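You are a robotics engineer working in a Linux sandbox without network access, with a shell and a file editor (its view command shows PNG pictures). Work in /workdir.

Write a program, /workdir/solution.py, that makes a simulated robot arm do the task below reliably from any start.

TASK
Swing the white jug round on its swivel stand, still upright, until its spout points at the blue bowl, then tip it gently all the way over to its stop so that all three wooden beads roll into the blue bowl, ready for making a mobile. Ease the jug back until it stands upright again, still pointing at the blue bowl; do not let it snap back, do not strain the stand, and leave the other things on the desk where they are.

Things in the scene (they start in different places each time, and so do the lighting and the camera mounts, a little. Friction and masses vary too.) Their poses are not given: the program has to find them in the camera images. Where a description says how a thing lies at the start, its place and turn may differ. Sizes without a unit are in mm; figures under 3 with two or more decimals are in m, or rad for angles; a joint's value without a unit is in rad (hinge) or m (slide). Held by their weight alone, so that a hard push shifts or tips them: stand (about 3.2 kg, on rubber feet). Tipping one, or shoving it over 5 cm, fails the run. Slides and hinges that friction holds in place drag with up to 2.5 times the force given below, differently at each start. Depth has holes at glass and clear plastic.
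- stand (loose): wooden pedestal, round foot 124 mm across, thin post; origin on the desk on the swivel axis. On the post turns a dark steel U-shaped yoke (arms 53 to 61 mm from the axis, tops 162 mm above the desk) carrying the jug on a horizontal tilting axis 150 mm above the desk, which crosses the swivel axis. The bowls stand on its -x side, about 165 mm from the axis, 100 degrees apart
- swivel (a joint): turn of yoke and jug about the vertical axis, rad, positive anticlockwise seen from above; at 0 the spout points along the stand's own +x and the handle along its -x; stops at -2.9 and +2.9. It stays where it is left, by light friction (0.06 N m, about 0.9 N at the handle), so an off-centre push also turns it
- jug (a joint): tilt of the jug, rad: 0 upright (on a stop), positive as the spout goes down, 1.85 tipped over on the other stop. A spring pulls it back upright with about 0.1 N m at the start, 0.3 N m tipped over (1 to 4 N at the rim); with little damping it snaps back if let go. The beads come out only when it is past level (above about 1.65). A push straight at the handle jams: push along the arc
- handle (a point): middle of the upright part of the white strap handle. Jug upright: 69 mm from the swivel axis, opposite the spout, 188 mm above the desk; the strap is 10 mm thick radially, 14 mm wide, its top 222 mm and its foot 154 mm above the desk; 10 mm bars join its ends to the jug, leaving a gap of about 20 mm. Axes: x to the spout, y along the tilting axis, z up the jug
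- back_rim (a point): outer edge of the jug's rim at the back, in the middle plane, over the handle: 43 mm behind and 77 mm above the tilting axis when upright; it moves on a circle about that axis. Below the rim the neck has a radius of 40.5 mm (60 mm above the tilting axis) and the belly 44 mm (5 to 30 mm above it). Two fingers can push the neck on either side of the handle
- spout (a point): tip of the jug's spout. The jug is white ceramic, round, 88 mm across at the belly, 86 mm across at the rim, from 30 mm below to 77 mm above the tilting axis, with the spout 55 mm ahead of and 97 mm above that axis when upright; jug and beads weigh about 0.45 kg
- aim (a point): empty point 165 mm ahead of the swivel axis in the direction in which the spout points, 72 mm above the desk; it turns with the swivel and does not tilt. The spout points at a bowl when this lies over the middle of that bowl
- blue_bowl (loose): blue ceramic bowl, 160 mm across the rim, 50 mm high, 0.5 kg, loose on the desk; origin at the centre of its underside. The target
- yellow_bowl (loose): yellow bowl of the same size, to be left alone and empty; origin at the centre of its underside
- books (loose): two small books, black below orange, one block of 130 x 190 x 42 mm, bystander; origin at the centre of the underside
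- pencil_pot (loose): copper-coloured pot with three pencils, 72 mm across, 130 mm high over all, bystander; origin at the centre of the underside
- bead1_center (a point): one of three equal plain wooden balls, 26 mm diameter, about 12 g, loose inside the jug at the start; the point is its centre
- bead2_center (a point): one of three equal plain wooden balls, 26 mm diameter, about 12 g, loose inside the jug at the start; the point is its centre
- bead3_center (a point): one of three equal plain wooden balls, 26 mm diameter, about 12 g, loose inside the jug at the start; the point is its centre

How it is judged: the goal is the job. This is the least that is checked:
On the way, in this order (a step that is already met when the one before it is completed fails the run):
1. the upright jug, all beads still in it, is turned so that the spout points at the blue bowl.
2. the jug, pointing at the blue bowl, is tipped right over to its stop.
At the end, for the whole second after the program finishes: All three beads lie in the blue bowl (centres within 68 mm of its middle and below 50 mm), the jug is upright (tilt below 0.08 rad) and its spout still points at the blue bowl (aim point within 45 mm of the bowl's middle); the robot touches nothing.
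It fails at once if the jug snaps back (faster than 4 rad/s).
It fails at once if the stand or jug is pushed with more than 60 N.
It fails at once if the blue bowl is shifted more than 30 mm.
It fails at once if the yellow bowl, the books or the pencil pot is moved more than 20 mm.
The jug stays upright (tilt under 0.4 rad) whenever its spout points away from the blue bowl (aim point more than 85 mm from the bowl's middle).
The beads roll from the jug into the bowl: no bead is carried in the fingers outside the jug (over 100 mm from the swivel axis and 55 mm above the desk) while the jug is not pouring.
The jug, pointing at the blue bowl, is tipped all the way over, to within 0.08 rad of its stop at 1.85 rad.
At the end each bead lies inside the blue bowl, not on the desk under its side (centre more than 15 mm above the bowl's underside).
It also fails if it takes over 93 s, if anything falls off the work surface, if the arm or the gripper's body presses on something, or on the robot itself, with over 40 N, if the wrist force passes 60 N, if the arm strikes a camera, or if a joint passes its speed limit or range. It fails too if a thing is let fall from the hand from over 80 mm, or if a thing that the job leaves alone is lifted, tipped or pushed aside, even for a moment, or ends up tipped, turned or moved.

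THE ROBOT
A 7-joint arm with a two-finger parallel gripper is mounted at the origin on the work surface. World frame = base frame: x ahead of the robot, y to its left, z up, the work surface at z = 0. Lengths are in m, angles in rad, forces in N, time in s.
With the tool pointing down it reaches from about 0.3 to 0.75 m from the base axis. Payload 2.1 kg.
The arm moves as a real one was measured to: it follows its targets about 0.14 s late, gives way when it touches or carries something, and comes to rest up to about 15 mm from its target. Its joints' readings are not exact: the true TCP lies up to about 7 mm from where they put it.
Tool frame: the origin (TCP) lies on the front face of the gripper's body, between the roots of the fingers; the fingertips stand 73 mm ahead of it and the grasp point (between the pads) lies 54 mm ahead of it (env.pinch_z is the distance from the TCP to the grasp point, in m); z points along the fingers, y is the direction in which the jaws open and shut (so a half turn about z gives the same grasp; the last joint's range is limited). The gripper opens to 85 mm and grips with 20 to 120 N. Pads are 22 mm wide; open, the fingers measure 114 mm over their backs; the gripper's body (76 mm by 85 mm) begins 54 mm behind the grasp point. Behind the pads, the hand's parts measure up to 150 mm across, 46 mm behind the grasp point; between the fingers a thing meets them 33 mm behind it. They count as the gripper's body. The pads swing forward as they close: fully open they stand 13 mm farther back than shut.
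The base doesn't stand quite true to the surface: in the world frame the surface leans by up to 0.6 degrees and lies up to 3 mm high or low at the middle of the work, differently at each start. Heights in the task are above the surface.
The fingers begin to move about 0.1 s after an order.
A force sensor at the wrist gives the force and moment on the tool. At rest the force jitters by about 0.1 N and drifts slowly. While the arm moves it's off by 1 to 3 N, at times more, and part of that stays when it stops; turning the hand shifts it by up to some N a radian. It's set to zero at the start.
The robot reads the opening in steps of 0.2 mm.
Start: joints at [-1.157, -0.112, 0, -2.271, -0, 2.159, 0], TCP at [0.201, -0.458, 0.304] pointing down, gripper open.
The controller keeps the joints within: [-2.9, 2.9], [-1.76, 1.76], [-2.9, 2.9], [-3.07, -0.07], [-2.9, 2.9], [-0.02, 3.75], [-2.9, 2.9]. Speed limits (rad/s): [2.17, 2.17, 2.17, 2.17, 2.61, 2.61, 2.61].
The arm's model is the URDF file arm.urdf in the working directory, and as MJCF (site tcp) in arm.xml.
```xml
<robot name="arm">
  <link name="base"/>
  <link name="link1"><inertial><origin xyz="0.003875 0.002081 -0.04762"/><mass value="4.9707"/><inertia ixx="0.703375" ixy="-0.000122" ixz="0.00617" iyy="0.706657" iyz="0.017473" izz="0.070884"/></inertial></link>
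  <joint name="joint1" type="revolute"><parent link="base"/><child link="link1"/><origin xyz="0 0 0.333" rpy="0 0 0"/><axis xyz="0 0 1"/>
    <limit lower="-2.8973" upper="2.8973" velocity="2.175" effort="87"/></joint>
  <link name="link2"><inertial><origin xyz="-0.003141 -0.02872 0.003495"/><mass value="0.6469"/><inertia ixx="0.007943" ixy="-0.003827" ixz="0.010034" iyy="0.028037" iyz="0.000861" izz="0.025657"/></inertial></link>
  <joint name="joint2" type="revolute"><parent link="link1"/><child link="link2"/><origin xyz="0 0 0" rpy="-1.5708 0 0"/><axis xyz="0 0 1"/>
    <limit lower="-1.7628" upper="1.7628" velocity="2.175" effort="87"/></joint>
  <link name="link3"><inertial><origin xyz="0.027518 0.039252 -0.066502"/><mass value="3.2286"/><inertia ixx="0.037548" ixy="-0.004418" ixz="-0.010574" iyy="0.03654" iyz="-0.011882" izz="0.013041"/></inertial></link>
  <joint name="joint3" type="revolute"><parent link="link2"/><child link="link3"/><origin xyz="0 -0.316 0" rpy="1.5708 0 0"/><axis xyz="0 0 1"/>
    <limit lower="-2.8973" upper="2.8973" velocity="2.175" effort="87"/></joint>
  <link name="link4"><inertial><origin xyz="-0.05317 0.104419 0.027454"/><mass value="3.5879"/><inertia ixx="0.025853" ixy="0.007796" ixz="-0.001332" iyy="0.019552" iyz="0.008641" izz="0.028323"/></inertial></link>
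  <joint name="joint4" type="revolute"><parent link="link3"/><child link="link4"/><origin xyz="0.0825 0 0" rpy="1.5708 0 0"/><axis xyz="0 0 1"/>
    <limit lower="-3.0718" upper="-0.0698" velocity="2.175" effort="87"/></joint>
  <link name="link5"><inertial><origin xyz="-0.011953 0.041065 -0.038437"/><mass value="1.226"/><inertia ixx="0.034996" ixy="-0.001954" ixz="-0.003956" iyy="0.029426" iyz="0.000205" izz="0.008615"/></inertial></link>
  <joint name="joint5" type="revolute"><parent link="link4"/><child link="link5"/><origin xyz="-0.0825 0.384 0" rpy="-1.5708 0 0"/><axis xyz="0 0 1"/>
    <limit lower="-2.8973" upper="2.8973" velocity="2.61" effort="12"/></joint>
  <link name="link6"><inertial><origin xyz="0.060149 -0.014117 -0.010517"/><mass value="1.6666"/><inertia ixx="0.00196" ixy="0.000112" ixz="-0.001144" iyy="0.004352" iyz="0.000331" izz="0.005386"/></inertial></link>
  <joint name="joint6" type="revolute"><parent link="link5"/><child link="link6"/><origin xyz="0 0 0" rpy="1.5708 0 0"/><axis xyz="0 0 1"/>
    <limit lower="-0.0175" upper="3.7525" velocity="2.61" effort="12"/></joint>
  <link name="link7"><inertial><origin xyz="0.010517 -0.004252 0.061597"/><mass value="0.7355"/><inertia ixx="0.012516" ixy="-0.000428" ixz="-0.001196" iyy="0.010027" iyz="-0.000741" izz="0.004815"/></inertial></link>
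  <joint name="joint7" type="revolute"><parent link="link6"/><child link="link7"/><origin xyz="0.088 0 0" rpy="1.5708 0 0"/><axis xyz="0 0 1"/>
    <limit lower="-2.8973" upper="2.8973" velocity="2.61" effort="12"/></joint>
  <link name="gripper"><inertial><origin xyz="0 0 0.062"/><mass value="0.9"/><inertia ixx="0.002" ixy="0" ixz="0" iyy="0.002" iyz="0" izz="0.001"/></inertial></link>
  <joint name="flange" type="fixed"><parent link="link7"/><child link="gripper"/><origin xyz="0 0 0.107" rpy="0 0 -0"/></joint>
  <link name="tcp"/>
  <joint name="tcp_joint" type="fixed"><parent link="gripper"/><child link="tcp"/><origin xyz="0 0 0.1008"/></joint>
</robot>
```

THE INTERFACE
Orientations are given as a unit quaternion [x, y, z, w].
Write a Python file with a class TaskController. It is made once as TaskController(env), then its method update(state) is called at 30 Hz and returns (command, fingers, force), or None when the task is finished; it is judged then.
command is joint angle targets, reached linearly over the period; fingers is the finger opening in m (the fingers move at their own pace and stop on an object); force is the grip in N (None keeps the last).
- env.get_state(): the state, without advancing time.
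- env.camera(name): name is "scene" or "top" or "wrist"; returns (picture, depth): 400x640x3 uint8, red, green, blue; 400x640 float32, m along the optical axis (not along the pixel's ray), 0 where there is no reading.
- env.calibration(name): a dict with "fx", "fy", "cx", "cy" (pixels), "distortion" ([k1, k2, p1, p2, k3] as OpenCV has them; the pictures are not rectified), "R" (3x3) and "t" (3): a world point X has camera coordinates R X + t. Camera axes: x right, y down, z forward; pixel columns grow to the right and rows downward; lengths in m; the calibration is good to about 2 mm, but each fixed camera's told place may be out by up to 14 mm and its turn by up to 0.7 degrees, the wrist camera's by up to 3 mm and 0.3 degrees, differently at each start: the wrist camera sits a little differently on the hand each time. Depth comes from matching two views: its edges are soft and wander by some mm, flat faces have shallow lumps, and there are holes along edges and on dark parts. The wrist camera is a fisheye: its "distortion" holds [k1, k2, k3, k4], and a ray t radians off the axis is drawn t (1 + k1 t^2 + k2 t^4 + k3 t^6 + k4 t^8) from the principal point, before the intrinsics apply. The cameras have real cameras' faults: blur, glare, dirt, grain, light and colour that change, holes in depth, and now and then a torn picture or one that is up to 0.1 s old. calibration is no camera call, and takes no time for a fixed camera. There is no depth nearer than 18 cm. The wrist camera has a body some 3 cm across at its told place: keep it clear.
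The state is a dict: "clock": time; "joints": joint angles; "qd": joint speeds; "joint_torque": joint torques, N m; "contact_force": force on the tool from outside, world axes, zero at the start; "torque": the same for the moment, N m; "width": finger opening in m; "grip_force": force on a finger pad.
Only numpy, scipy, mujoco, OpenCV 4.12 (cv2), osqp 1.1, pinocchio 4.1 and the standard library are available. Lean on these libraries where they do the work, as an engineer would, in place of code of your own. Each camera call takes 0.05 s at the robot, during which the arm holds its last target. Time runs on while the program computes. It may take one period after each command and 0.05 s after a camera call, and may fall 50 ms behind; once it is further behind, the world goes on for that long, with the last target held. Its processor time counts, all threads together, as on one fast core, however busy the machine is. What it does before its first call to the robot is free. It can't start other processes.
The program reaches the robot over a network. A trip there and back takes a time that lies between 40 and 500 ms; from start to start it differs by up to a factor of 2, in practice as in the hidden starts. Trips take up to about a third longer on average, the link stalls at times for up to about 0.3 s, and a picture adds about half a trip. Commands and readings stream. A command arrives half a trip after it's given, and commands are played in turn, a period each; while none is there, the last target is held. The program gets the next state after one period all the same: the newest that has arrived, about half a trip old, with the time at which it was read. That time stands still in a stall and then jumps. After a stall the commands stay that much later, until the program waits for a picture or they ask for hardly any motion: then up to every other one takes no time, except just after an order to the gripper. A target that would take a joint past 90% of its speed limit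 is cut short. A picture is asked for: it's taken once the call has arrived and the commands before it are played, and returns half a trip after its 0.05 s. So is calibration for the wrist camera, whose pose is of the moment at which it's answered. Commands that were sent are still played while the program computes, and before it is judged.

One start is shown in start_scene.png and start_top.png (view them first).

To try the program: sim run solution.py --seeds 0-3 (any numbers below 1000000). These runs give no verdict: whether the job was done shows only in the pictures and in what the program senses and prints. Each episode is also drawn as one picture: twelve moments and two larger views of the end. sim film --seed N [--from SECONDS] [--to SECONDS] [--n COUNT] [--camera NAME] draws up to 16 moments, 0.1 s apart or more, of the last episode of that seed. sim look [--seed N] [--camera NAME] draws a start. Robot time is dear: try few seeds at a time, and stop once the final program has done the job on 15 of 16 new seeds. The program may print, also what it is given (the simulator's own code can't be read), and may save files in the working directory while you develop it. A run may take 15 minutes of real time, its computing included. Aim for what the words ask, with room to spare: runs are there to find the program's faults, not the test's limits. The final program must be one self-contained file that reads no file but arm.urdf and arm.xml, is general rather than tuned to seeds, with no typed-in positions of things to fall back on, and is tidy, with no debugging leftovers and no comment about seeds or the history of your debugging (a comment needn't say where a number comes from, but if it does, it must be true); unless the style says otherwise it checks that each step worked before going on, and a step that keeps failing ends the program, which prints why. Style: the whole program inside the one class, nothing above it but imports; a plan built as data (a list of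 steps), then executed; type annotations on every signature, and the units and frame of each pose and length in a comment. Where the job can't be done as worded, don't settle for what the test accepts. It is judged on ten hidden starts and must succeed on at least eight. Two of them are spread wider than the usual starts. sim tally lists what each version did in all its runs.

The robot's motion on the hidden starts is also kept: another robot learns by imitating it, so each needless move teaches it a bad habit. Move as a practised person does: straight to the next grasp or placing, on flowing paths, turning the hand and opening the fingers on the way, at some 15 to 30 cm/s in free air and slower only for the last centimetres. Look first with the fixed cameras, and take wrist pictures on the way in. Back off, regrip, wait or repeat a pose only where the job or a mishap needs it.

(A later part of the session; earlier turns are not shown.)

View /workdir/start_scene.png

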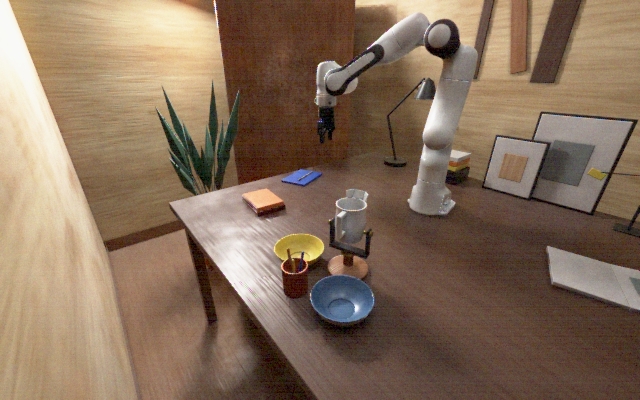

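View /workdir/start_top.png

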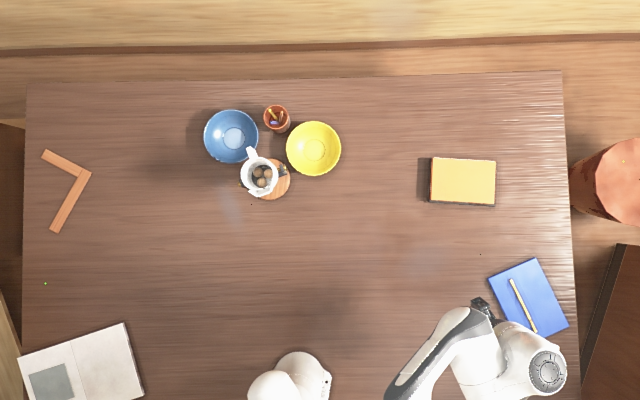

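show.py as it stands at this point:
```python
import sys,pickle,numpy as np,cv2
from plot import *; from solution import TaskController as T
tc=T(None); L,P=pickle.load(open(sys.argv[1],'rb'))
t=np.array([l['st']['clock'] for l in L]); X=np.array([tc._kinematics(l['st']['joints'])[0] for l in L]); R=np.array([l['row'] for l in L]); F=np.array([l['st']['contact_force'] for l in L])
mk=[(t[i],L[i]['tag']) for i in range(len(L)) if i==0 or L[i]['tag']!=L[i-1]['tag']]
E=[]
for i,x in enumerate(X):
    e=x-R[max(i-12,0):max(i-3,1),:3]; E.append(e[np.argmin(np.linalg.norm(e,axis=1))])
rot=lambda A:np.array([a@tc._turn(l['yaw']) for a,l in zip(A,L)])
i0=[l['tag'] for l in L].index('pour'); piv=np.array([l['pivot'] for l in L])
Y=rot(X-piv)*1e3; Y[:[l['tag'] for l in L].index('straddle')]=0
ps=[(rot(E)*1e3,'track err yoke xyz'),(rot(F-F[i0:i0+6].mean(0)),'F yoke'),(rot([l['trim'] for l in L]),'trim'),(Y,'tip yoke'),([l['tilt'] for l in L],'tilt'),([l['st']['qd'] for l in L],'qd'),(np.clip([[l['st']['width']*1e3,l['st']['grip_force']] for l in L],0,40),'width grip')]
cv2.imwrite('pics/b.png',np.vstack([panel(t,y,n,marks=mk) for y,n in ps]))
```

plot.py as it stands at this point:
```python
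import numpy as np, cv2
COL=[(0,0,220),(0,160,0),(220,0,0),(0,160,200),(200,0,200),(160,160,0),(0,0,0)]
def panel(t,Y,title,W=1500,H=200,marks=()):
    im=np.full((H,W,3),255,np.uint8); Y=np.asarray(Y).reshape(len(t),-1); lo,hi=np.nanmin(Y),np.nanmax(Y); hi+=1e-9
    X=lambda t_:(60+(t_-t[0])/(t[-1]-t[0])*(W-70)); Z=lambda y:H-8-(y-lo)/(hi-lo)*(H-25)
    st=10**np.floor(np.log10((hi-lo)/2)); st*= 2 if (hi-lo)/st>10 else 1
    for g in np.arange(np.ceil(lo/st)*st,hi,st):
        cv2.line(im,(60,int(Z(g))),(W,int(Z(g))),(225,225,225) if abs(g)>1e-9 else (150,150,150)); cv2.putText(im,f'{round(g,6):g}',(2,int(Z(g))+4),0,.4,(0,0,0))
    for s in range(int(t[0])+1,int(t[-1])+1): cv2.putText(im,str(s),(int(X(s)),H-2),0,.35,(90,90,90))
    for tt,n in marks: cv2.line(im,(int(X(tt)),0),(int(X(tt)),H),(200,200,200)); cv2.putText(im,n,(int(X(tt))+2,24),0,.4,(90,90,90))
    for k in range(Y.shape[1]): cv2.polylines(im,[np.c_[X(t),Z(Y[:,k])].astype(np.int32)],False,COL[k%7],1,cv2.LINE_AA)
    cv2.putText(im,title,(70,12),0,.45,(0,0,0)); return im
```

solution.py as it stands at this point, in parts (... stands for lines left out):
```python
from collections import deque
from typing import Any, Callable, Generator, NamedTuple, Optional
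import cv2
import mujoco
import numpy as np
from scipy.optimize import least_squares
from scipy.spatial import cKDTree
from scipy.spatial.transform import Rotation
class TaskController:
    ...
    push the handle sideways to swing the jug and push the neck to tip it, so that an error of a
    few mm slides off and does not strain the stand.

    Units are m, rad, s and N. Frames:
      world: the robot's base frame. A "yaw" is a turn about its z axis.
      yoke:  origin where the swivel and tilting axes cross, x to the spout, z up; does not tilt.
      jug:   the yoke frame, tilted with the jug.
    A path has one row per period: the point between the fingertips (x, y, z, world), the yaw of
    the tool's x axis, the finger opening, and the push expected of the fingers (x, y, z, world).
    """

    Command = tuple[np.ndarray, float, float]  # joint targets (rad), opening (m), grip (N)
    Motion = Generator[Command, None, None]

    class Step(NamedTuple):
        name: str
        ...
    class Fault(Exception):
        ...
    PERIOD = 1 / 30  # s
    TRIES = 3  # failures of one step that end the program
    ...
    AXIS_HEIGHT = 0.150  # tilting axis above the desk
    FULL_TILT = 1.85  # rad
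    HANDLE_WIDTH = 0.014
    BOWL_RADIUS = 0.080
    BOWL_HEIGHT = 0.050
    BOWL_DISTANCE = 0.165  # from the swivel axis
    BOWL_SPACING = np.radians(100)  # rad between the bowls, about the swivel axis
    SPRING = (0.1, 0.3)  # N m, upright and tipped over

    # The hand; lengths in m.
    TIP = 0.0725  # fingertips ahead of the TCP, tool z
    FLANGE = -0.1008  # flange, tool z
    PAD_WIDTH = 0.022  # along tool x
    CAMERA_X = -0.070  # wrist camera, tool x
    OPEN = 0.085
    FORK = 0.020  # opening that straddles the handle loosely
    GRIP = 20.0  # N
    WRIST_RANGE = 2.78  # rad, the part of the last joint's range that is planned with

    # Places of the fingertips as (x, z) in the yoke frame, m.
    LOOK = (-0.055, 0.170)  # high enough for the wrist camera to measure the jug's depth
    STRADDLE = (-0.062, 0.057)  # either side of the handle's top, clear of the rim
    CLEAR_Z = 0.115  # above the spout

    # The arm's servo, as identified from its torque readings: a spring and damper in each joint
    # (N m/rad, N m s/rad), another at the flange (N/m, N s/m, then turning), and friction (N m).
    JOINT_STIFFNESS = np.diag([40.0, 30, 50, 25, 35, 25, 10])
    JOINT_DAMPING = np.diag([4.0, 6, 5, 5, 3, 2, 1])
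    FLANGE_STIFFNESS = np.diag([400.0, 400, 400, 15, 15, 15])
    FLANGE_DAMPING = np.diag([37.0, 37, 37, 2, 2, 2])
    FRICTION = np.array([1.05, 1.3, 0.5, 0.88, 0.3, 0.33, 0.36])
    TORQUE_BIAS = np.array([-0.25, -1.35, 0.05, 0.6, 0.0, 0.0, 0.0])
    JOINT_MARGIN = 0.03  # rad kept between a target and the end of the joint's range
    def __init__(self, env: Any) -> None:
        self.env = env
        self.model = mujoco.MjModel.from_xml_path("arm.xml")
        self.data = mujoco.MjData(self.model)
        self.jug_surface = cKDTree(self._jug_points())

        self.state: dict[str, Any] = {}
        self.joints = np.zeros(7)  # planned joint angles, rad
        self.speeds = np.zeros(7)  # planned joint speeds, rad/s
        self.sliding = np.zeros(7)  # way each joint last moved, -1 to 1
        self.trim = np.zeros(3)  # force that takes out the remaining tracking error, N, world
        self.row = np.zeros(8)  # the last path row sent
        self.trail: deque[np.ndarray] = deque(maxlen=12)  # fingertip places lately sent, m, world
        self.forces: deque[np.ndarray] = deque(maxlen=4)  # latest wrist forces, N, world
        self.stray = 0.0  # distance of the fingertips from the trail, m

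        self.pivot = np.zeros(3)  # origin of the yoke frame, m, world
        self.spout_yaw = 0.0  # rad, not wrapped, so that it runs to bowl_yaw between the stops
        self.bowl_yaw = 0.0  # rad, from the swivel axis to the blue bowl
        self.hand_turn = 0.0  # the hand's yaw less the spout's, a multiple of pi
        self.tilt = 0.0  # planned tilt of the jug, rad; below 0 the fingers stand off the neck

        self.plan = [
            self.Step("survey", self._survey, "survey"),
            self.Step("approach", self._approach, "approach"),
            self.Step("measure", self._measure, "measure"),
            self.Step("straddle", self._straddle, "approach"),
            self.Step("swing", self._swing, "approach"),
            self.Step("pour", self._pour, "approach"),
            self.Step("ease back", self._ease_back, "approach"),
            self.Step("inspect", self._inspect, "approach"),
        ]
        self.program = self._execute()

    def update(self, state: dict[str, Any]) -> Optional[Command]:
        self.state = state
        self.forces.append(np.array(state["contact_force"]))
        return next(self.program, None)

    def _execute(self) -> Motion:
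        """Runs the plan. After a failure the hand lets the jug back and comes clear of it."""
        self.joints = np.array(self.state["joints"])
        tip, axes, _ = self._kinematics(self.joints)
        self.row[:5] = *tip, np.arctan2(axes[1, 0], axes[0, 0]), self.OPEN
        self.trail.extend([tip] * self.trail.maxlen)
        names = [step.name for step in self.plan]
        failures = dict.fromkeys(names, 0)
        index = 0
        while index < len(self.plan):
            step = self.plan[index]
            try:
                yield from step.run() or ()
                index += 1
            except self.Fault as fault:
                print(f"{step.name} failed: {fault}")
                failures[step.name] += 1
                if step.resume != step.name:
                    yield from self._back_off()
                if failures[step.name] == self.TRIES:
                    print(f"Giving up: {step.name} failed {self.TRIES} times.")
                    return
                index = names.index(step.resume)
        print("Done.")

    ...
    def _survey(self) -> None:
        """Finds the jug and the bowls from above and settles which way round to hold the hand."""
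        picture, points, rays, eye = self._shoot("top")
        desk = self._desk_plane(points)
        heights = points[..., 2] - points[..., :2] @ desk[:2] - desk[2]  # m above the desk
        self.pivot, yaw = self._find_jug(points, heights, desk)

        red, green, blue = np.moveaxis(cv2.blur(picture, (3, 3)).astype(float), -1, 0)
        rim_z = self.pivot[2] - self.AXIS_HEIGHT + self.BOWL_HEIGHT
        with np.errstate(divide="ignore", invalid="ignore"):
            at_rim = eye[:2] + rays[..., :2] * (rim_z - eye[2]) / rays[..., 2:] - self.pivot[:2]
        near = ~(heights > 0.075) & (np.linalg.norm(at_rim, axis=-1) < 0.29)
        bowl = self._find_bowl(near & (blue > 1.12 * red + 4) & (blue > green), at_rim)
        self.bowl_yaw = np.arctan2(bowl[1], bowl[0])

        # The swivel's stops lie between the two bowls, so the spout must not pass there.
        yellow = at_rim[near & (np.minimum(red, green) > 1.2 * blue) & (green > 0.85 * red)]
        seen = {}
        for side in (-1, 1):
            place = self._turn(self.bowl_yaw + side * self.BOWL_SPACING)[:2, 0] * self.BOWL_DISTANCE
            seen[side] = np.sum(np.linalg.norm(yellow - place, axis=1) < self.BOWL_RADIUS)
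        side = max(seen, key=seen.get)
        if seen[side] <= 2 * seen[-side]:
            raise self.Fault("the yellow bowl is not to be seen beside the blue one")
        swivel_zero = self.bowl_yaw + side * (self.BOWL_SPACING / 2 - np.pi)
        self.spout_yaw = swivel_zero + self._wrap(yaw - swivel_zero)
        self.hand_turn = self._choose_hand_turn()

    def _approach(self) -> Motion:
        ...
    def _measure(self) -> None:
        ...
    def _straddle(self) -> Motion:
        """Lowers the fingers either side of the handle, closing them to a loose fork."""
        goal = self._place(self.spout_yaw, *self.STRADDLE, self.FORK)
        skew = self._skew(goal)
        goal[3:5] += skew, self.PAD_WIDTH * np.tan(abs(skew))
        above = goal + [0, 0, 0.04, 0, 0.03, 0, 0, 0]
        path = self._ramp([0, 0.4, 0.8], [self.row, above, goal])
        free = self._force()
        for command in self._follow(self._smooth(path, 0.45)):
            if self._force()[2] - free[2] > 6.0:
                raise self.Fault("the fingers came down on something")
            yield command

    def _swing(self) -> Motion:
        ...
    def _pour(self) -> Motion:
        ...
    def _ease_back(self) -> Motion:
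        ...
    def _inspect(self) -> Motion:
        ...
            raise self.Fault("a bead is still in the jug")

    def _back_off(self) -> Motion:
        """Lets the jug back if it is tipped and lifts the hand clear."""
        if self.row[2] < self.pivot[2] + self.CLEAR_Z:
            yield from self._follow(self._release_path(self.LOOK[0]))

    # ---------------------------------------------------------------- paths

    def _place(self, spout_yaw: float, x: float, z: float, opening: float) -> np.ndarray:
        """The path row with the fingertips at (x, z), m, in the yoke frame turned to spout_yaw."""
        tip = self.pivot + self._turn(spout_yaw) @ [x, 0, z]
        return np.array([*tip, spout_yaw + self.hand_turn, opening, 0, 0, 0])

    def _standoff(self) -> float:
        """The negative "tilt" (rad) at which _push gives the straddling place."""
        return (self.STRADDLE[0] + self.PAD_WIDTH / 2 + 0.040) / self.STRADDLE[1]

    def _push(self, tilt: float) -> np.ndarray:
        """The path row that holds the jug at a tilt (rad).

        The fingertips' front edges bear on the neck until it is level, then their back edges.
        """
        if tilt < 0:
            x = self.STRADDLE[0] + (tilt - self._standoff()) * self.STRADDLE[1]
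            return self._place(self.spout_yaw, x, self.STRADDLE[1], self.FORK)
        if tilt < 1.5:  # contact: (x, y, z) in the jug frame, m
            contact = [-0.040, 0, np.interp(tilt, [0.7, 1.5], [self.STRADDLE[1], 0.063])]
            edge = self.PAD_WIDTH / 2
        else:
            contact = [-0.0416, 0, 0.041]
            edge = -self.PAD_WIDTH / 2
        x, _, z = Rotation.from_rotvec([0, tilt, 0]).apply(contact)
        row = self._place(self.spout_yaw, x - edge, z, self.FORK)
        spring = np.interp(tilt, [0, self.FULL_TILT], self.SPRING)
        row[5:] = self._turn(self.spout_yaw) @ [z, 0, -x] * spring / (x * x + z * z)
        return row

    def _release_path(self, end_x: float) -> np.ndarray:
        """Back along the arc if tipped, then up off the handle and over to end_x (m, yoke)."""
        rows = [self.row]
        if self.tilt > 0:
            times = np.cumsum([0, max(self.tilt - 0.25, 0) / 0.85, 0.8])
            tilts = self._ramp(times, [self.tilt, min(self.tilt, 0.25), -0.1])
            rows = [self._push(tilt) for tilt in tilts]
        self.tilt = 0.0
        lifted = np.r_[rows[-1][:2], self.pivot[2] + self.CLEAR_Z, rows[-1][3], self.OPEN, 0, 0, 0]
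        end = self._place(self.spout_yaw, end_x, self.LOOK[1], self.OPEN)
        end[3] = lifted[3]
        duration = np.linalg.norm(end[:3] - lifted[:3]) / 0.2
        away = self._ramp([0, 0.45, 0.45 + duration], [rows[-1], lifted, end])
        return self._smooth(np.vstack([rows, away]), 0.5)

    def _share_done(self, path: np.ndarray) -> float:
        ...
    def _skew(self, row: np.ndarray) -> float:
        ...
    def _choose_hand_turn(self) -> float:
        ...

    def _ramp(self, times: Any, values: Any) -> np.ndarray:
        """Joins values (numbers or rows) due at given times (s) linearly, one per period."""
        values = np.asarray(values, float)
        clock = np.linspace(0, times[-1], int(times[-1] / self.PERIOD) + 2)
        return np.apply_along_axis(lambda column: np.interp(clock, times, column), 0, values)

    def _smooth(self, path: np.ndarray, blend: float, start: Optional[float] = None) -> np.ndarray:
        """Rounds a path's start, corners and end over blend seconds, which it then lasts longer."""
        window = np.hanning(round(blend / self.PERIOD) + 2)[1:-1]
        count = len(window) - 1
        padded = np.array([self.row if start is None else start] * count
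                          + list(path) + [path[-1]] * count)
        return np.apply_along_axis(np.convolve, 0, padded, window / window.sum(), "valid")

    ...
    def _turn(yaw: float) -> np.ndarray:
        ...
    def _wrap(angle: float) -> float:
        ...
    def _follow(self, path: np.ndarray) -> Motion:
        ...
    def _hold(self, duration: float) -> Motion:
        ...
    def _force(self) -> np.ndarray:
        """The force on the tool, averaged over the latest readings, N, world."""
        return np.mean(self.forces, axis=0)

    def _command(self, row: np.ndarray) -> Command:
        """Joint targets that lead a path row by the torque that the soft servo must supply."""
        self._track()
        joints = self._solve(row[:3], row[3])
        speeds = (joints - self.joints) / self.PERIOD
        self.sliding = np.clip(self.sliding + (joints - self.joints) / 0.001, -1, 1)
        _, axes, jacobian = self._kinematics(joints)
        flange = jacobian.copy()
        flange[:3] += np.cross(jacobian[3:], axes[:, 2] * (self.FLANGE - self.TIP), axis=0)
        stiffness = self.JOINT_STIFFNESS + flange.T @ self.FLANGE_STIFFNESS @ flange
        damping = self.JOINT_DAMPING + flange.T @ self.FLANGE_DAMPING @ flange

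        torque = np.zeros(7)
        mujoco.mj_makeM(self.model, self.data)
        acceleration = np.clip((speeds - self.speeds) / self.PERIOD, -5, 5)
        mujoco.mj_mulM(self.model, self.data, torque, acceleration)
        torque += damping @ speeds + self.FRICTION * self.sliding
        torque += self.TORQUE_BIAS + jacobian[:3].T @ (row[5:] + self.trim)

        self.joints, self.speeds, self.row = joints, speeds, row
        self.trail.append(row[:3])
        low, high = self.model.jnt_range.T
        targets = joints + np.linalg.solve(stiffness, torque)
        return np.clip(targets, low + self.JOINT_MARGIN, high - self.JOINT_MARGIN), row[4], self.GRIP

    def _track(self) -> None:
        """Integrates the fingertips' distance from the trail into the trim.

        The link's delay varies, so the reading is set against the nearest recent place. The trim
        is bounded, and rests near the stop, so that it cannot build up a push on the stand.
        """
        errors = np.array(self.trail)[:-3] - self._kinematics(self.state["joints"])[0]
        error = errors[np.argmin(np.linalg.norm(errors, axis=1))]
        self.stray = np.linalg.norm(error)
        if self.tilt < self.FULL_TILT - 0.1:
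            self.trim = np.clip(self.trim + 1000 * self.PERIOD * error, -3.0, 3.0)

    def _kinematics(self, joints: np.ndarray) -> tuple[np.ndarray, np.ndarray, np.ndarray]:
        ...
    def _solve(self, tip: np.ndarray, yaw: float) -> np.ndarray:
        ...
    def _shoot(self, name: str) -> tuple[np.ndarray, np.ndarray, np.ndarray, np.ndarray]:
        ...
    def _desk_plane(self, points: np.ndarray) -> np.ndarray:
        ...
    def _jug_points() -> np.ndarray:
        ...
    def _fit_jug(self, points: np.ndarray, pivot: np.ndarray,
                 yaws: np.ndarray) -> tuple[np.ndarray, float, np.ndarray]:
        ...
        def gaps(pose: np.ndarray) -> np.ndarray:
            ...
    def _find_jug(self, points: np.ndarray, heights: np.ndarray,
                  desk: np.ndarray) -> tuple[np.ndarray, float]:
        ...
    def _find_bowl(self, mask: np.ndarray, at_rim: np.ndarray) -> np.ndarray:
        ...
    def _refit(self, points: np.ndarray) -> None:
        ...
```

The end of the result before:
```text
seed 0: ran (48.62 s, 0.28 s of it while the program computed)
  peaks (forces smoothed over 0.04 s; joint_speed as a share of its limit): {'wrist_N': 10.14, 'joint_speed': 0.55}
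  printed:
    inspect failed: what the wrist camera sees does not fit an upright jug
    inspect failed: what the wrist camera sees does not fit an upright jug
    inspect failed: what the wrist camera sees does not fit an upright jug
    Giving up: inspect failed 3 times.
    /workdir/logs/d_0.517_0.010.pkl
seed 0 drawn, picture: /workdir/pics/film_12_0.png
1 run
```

```bash
cd /workdir; python - <<'E'
import pickle,cv2,numpy as np
L,P=pickle.load(open('logs/d_0.517_0.010.pkl','rb'))
n=[l['tag'] for l in L].index('inspect')+5
pickle.dump((L[:n],P),open('logs/t.pkl','wb'))
print([(p[0],p[1]) for p in P])
cv2.imwrite('pics/a.png',np.vstack([np.hstack([P[2][2][...,::-1],cv2.applyColorMap(np.clip((P[2][3]-.18)/.15*255,0,255).astype(np.uint8),cv2.COLORMAP_TURBO)*(P[2][3]>0)[...,None]]),np.hstack([P[-1][2],P[-2][2]])[...,::-1]]))
E
python show.py logs/t.pkl
```

View /workdir/pics/b.png

View /workdir/pics/a.png

```bash
cd /workdir; sim film --seed 0 --from 5 --to 18 --n 16
```

```text
[('survey', 'top'), ('measure', 'wrist'), ('inspect', 'wrist'), ('measure', 'wrist'), ('inspect', 'wrist'), ('measure', 'wrist'), ('inspect', 'wrist'), ('end', 'scene'), ('end', 'top')]
```

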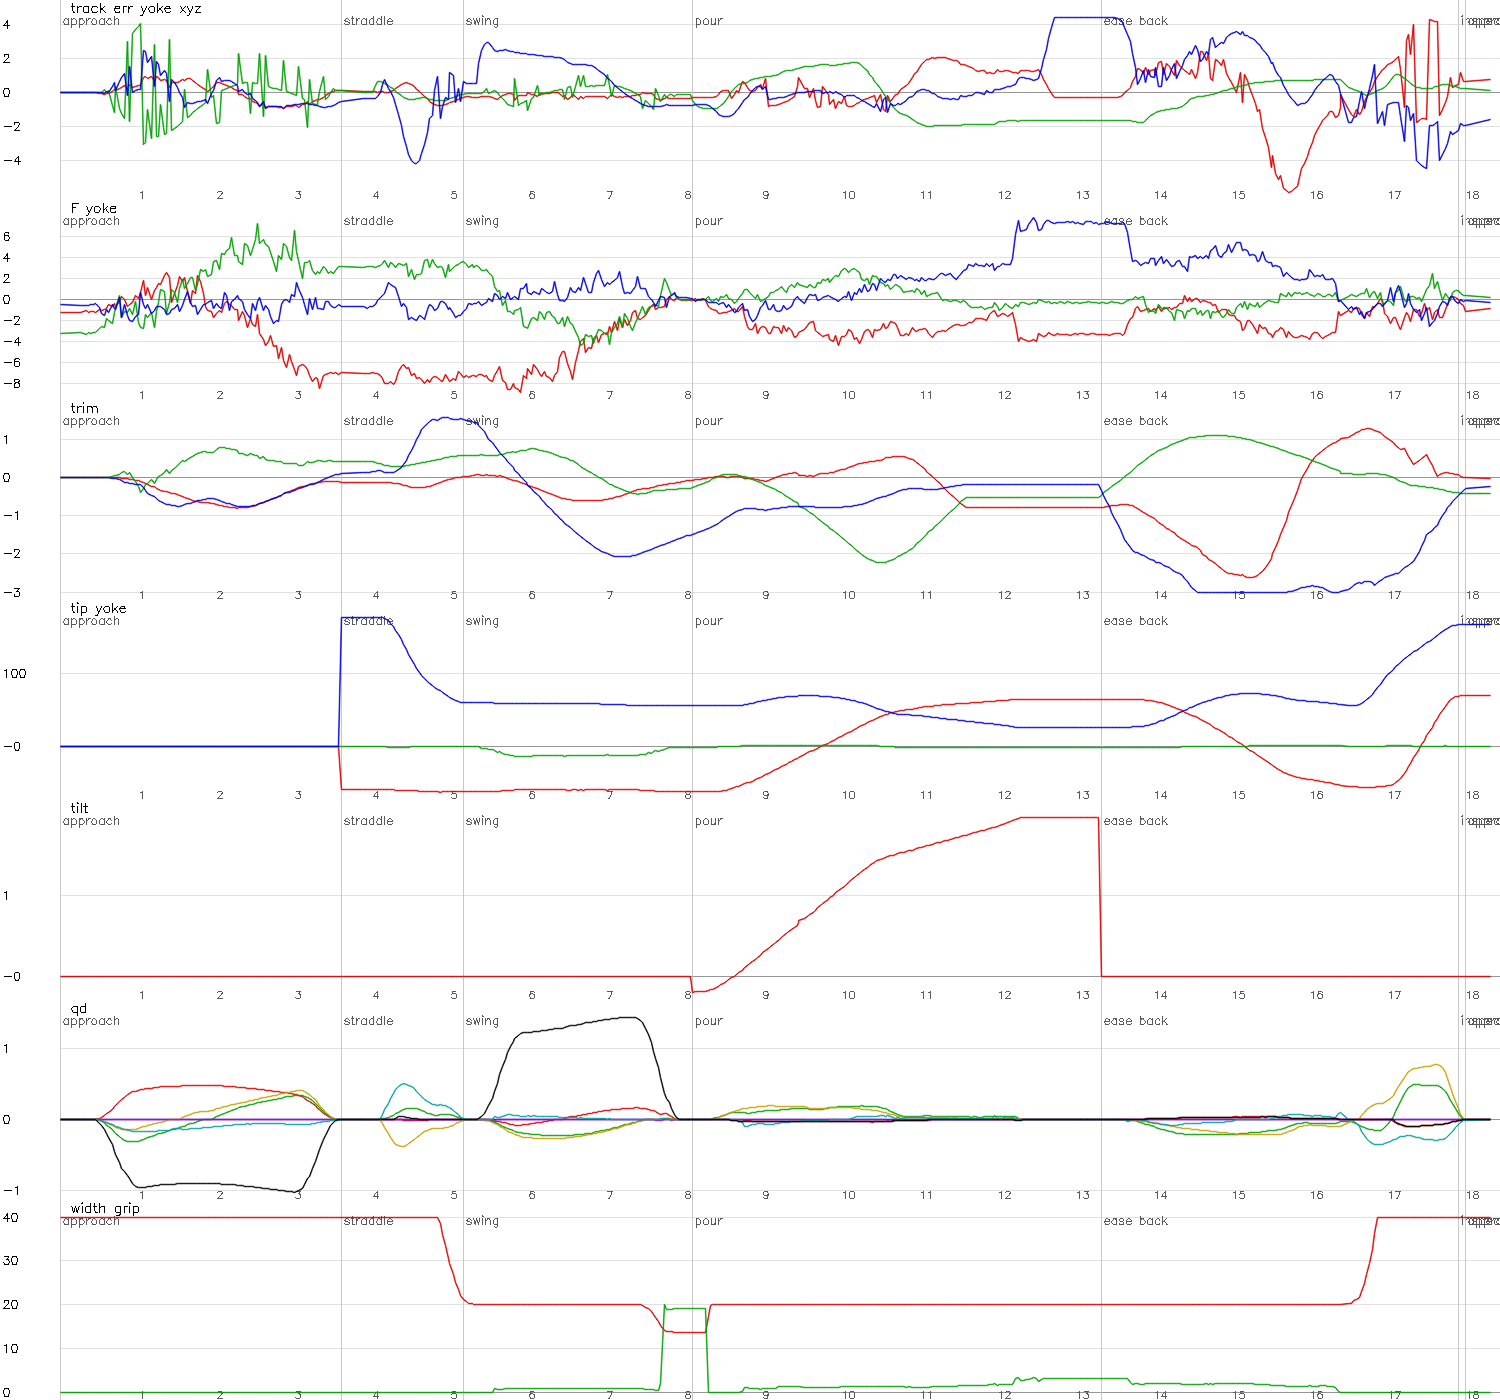

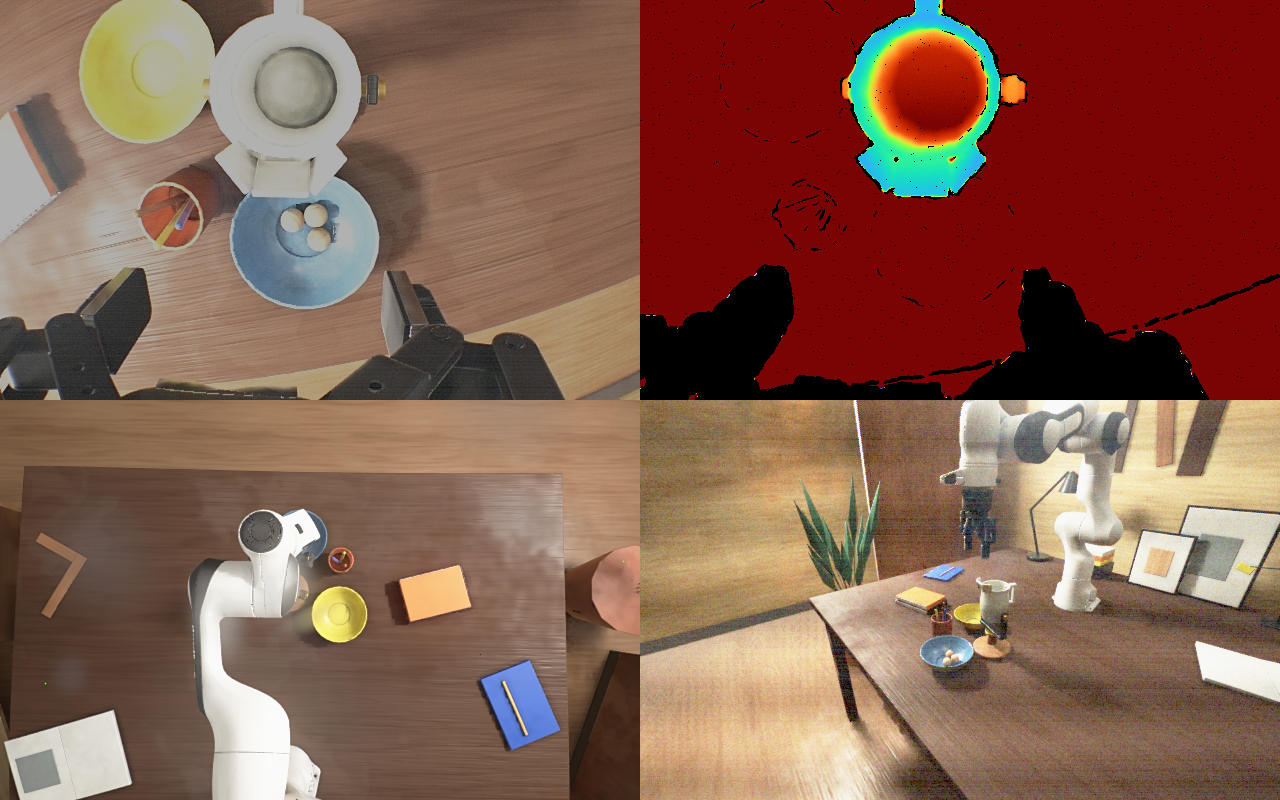

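```text
picture: /workdir/pics/part_0_0.png
```

View /workdir/pics/part_0_0.png

```bash
cd /workdir; sim film --seed 0 --from 10.6 --to 13.6 --n 16 --camera scene
```

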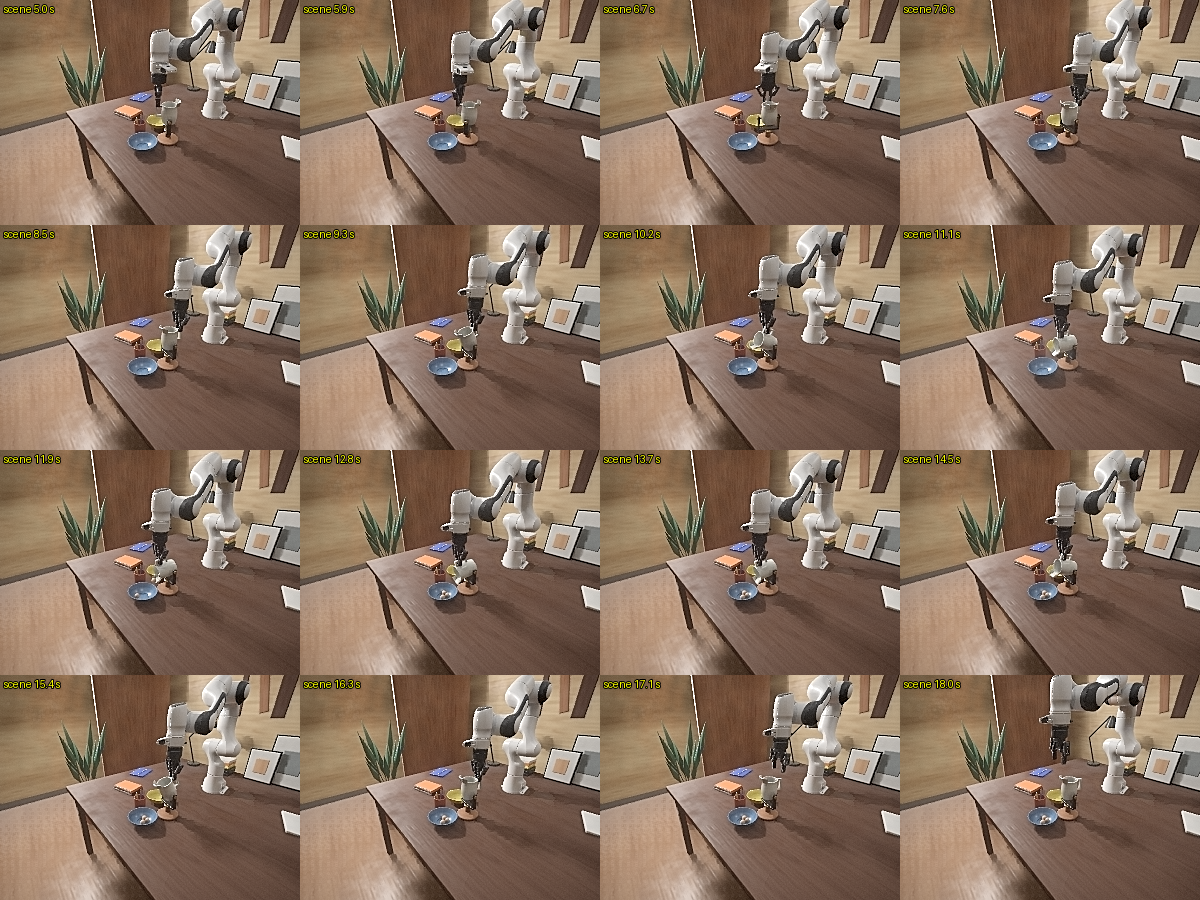

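```text
picture: /workdir/pics/part_1_0.png
```

```bash
cd /workdir; sim film --seed 0 --from 11.1 --to 12.6 --n 16 --camera scene; cat > crop.py <<'E'
import cv2,sys,numpy as np
im=cv2.imread(sys.argv[1]); x,y,w,h=map(int,sys.argv[2:6])
cv2.imwrite('pics/a.png',cv2.resize(np.vstack([np.hstack([im[r*225+y:r*225+y+h,c*300+x:c*300+x+w] for c in range(4)]) for r in range(4)]),None,fx=4,fy=4,interpolation=cv2.INTER_CUBIC))
E
python crop.py pics/part_2_0.png 115 90 80 75
```

View /workdir/pics/a.png

```text
picture: /workdir/pics/part_2_0.png
```

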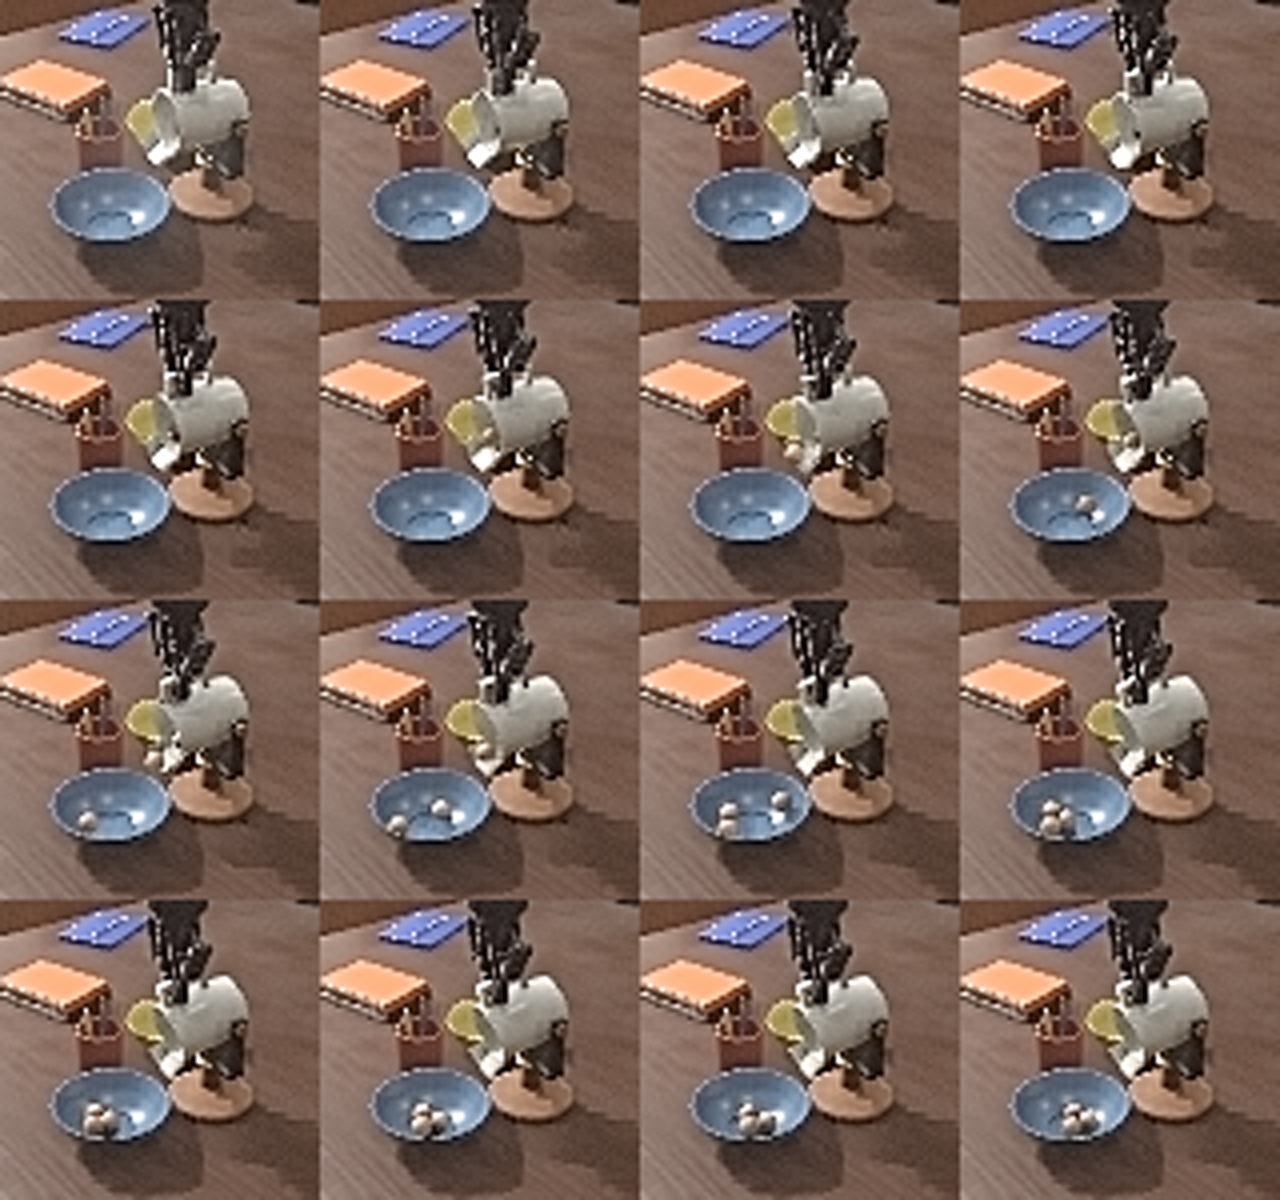

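```bash
cd /workdir; python - <<'E'
s=open('solution.py').read()
def rep(a,b):
    global s
    assert s.count(a)==1,(s.count(a),a); s=s.replace(a,b)
def between(a,b,new):
    global s
    i=s.index(a); j=s.index(b,i); s=s[:i]+new+s[j:]
rep('''    A path has one row per period: the point between the fingertips (x, y, z, world), the yaw of
    the tool's x axis, the finger opening, and the push expected of the fingers (x, y, z, world).
''','''    A path has one row per period, with these columns:
      0-2: the point between the fingertips (world)    3: the yaw of the tool's x axis
      4: the finger opening    5-7: the fingers' expected push (world)    8: the jug's tilt
''')
rep("    CAMERA_X = -0.070  # wrist camera, tool x\n","")
rep("    CLEAR_Z = 0.115  # above the spout\n","    CLEAR = (-0.062, 0.115)  # off the handle and higher than the spout\n    REVIEW = (0.050, 0.200)  # the wrist camera sees the jug and the bowl, either way round\n")
rep("    SPRING = (0.1, 0.3)  # N m, upright and tipped over\n","    SPRING = (0.1, 0.3)  # N m, upright and tipped over\n    BEADS = 3\n")
rep("self.row = np.zeros(8)","self.row = np.zeros(9)")
rep("deque(maxlen=12)","deque(maxlen=18)")
rep("deque(maxlen=4)  # latest wrist forces, N, world\n","deque(maxlen=18)  # latest wrist forces, N, world\n        self.fresh = True  # whether the state is newer than the one before\n")
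rep("        self.tilt = 0.0  # planned tilt of the jug, rad; below 0 the fingers stand off the neck\n","        self.bowl = np.zeros(3)  # the blue bowl's underside from the pivot, m, world axes\n        self.poured = 0  # beads seen in the bowl\n")
rep('''self._inspect, "approach"),\n''','''self._inspect, "inspect"),\n            self.Step("confirm", self._confirm, "approach"),\n''')
rep('''        self.state = state
''','''        self.fresh = state["clock"] != self.state.get("clock")
        self.state = state
''')
rep('''        print("Done.")\n''','')
rep('''        self.bowl_yaw = np.arctan2(bowl[1], bowl[0])
''','''        self.bowl = np.r_[bowl, -self.AXIS_HEIGHT]
        self.bowl_yaw = np.arctan2(bowl[1], bowl[0])
''')
between("        above = goal +","    # ---------------------------------------------------------------- paths",'''        above = goal + [0, 0, 0.04, 0, 0.02, 0, 0, 0, 0]
        path = self._ramp([0, 0.4, 0.85], [self.row, above, goal])
        for command in self._follow(self._smooth(path, 0.5)):
            if self._jolt()[2] > 8.0:
                raise self.Fault("the fingers came down on something")
            yield command

    def _swing(self) -> Motion:
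        """Carries the handle round, then nips it: that squares the jug and shows it came along."""
        start, turn = self.spout_yaw, self.bowl_yaw - self.spout_yaw
        slack = self.row - self._place(start, *self.STRADDLE, self.FORK)
        shares = self._ramp([0, max(abs(turn) / 1.3, 0.2)], [0, 1])
        path = np.array([self._place(start + share * turn, *self.STRADDLE, self.FORK)
                         + (1 - share) * slack for share in shares])
        path[-1, 4] = self.HANDLE_WIDTH - 0.005
        for command in self._follow(self._smooth(path, 0.7)):
            ahead = self.pivot - self.row[:3]
            self.spout_yaw += self._wrap(np.arctan2(ahead[1], ahead[0]) - self.spout_yaw)
            if np.linalg.norm(self._jolt()[:2]) > 10.0:
                raise self.Fault("the jug would not turn")
            yield command
        for command in self._hold(1.0):
            if (self.state["grip_force"] > self.GRIP / 2
                    and abs(self.state["width"] - self.HANDLE_WIDTH) < 0.003):
                return
            yield command
        raise self.Fault("the handle is not between the fingers")

    def _pour(self) -> Motion:
        """Pushes the neck along its arc, slowly once past level, until the stop is felt."""
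        if self.poured == self.BEADS:
            return
        tilts = self._ramp([0, 1.8, 3.3, 4.5], [0.0, 1.45, self.FULL_TILT, self.FULL_TILT + 0.35])
        closing = self._ramp([0, 0.25], [self.row, self._push(0.0)])
        path = self._smooth(np.vstack([closing[:-1], [self._push(tilt) for tilt in tilts]]), 0.5)
        path[:, 4] = self.FORK
        free = self._force()  # N, world, before the fingers reach the neck
        level = 0.0  # N, the downward push that holds the jug about level
        for command in self._follow(path):
            tilt = self.row[8]
            if tilt < 0.02:
                free = self._force()
            push = free - self._force()
            if np.linalg.norm(push[:2]) > 9.0 or -push[2] > 18.0:
                raise self.Fault(f"the jug jammed at a tilt of {tilt:.2f} rad")
            yield command
            if tilt < 1.65:
                level += 0.2 * (-push[2] - level)
            elif tilt > self.FULL_TILT and -push[2] > level + 4.0:
                break
        else:
            raise self.Fault("the stop was not felt")
        yield from self._hold(0.6)  # the last bead rolls out
        short = self._kinematics(self.state["joints"])[0][2] - self._push(self.FULL_TILT)[2]
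        if short > 0.008:
            raise self.Fault(f"the fingers were held up {short * 1000:.0f} mm before the stop")

    def _ease_back(self) -> Motion:
        """Lets the spring bring the jug back against the fingers, then lifts the hand over it."""
        yield from self._follow(self._release_path(self.REVIEW))
        yield from self._hold(0.1)

    def _inspect(self) -> None:
        """Checks from above that the jug is upright and that no bead has gone astray."""
        points = self._shoot("wrist")[1].reshape(-1, 3)
        self._refit(points)
        self.poured = self._count_beads(points - self.pivot - self.bowl, 0.045, 0.025)
        left = self._count_beads(points - self.pivot, 0.028, -0.006)
        if self.poured < self.BEADS and not left:
            raise self.Fault(f"{self.poured} beads are seen in the bowl and none in the jug")

    def _confirm(self) -> None:
        """Sends the hand back if the spout has wandered or a bead has stayed in the jug."""
        miss = abs(self.spout_yaw - self.bowl_yaw) * self.BOWL_DISTANCE  # m
        if miss > 0.030:
            raise self.Fault(f"the spout points {miss * 1000:.0f} mm beside the bowl's middle")
        if self.poured < self.BEADS:
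            raise self.Fault("a bead is still in the jug")
        print(f"Done: {self.poured} beads in the bowl, jug upright, aim {miss * 1000:.0f} mm off.")

    def _back_off(self) -> Motion:
        """Lets the jug back if it is tipped and lifts the hand clear."""
        if self.row[2] < self.pivot[2] + self.CLEAR[1]:
            yield from self._follow(self._release_path(self.LOOK))

''')
rep("self.hand_turn, opening, 0, 0, 0])","self.hand_turn, opening, 0, 0, 0, 0])")
between("    def _standoff","    def _push","")
between("        if tilt < 0:\n","        if tilt < 1.5","")
rep('''        row[5:] = self._turn(self.spout_yaw) @ [z, 0, -x] * spring / (x * x + z * z)
''','''        row[5:8] = self._turn(self.spout_yaw) @ [z, 0, -x] * spring / (x * x + z * z)
        row[8] = tilt
''')
between("    def _release_path","    def _skew",'''    def _release_path(self, end: tuple[float, float]) -> np.ndarray:
        """Back along the arc if tipped, then up off the handle and on to end (x, z; m, yoke)."""
        rows, tilt = [self.row], self.row[8]
        if tilt > 0:
            slow = min(tilt, 0.2)  # rad, the last stretch before the upright stop
            times = np.cumsum([0, (tilt - slow) / 0.85, 0.4])
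            rows = [self._push(angle) for angle in self._ramp(times, [tilt, slow, 0.0])]
            free = self._place(self.spout_yaw, *self.STRADDLE, self.FORK)
            rows.extend(self._ramp([0, 0.3], [rows[-1], free]))
        clear, last = (self._place(self.spout_yaw, *at, self.OPEN) for at in (self.CLEAR, end))
        clear[3] = last[3] = self.row[3]
        duration = np.linalg.norm(last[:3] - clear[:3]) / 0.22
        rows.extend(self._ramp([0, 0.4, 0.4 + duration], [rows[-1], clear, last]))
        path = self._smooth(np.array(rows), 0.5)
        path[:, 4] = np.maximum(path[:, 4], self.FORK)
        return path

''')
rep("blend: float, start: Optional[float] = None)","blend: float)")
rep('''np.array([self.row if start is None else start] * count
                          + list(path) + [path[-1]] * count)''','''np.vstack([[self.row] * count, path, [path[-1]] * count])''')
rep('''        return np.mean(self.forces, axis=0)
''','''        return np.mean(list(self.forces)[-4:], axis=0)

    def _jolt(self) -> np.ndarray:
        """The change in that force over about half a second, which leaves out the slow drift."""
        return self._force() - np.mean(list(self.forces)[:4], axis=0)
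''')
rep("(row[5:] + self.trim)","(row[5:8] + self.trim)")
rep('''        is bounded, and rests near the stop, so that it cannot build up a push on the stand.''','''        is bounded, and leaks away while the jug is tipped, so as not to build up a push on it.''')
rep('''        if self.tilt < self.FULL_TILT - 0.1:
            self.trim = np.clip(self.trim + 1000 * self.PERIOD * error, -3.0, 3.0)
''','''        if self.fresh:
            leak = 4.0 if self.row[8] > 0 else 0.0  # 1/s
            self.trim = np.clip(self.trim + self.PERIOD * (1000 * error - leak * self.trim), -3, 3)
''')
s+='''
    def _count_beads(self, points: np.ndarray, radius: float, height: float) -> int:
        """Counts the beads' crowns among points (m, from a vessel's axis, z up): those within a
        radius (m) of the axis and from a height (m) to a bead's radius above it."""
        crowns = points[(np.linalg.norm(points[:, :2], axis=1) < radius)
                        & (points[:, 2] > height) & (points[:, 2] < height + 0.016), :2]
        for count in range(self.BEADS):
            if len(crowns) == 0:
                return count
            support = cKDTree(crowns).query_ball_point(crowns, 0.009, return_length=True)
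            if support.max() < 8:
                return count
            crowns = crowns[np.linalg.norm(crowns - crowns[support.argmax()], axis=1) > 0.017]
        return self.BEADS
'''
open('solution.py','w').write(s)
E
sed -i 's/tilt=s.tilt/tilt=s.row[8],bw=s.bowl/' wrap.txt
python - <<'E'
import pickle,cv2,numpy as np
from solution import TaskController as T
from plot import *
L,P=pickle.load(open('logs/d_0.517_0.010.pkl','rb'))
class Env:
    def camera(s,n): return s.f[0],s.f[1]
    def calibration(s,n): return s.f[2]
e=Env(); t=T(e); e.f=P[0][2:]; t._survey(); e.f=P[1][2:]; t._measure(); e.f=P[2][2:]
Q=t._shoot('wrist')[1].reshape(-1,3); B=Q-t.pivot-t.bowl; r=np.hypot(B[:,0],B[:,1])
for a in range(0,85,5):
    k=(r>a/1e3)&(r<a/1e3+.005)&(B[:,2]<.07); print(a,k.sum(),np.percentile(B[k,2]*1e3,[5,25,50,75,95]).round(1))
print(t._count_beads(B,.045,.025),t._count_beads(Q-t.pivot,.028,-.006))
e.f=P[1][2:];Q=t._shoot('wrist')[1].reshape(-1,3);print(t._count_beads(Q-t.pivot-t.bowl,.045,.025),t._count_beads(Q-t.pivot,.028,-.006))
E
```

```text
0 4 [ 8.5 12.6 15.3 17.1 19.2]
5 14 [ 6.8  7.3 20.6 28.9 30.7]
10 26 [ 5.5  7.3 13.7 24.6 30.8]
15 41 [ 5.4  7.1 23.1 29.1 30.9]
20 65 [ 5.3  6.9 21.1 27.8 31.7]
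25 68 [ 5.6  6.8  9.1 22.2 31. ]
30 82 [ 6.   8.  11.3 17.1 29.1]
35 82 [ 6.7  9.1 11.4 13.2 17.5]
40 93 [ 9.2 11.2 12.8 14.9 17.7]
45 99 [10.9 12.8 14.4 17.2 24.6]
50 124 [13.3 14.7 17.2 21.7 26. ]
55 130 [15.9 18.3 21.1 26.5 33.3]
60 154 [18.8 22.1 25.1 33.1 41.1]
65 175 [23.8 27.1 31.3 41.7 49.4]
70 186 [26.5 31.  36.2 43.7 48.9]
75 181 [ 2.1 37.6 42.1 46.3 49.2]
80 116 [ 0.5  2.6 46.4 49.  50.6]
3 0
0 3
```

```bash
cd /workdir; sed -i 's/support.max() < 8/support.max() < 10/' solution.py; cat solution.py wrap.txt > dev.py; rm logs/d_*; sim run dev.py --seeds 1-4
```

```text
seed 1: ran (19.65 s, 0.12 s of it while the program computed)
  peaks (forces smoothed over 0.04 s; joint_speed as a share of its limit): {'wrist_N': 7.08, 'joint_speed': 0.47}
  printed:
    Done: 3 beads in the bowl, jug upright, aim 3 mm off.
    /workdir/logs/d_0.587_0.159.pkl
seed 2: ran (20.0 s, 0.11 s of it while the program computed)
  peaks (forces smoothed over 0.04 s; joint_speed as a share of its limit): {'wrist_N': 10.81, 'joint_speed': 0.5}
  printed:
    Done: 3 beads in the bowl, jug upright, aim 5 mm off.
    /workdir/logs/d_0.557_0.050.pkl
seed 3: ran (19.68 s, 0.08 s of it while the program computed)
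  peaks (forces smoothed over 0.04 s; joint_speed as a share of its limit): {'wrist_N': 9.55, 'joint_speed': 0.5}
  printed:
    Done: 3 beads in the bowl, jug upright, aim 3 mm off.
    /workdir/logs/d_0.578_0.013.pkl
seed 4: ran (19.14 s, 0.12 s of it while the program computed)
  peaks (forces smoothed over 0.04 s; joint_speed as a share of its limit): {'wrist_N': 11.36, 'joint_speed': 0.55}
  printed:
    Done: 3 beads in the bowl, jug upright, aim 7 mm off.
    /workdir/logs/d_0.553_0.082.pkl
seed 1 drawn, picture: /workdir/pics/film_16_1.png
seed 2 drawn, picture: /workdir/pics/film_16_2.png
seed 3 drawn, picture: /workdir/pics/film_16_3.png
seed 4 drawn, picture: /workdir/pics/film_16_4.png
4 run
```

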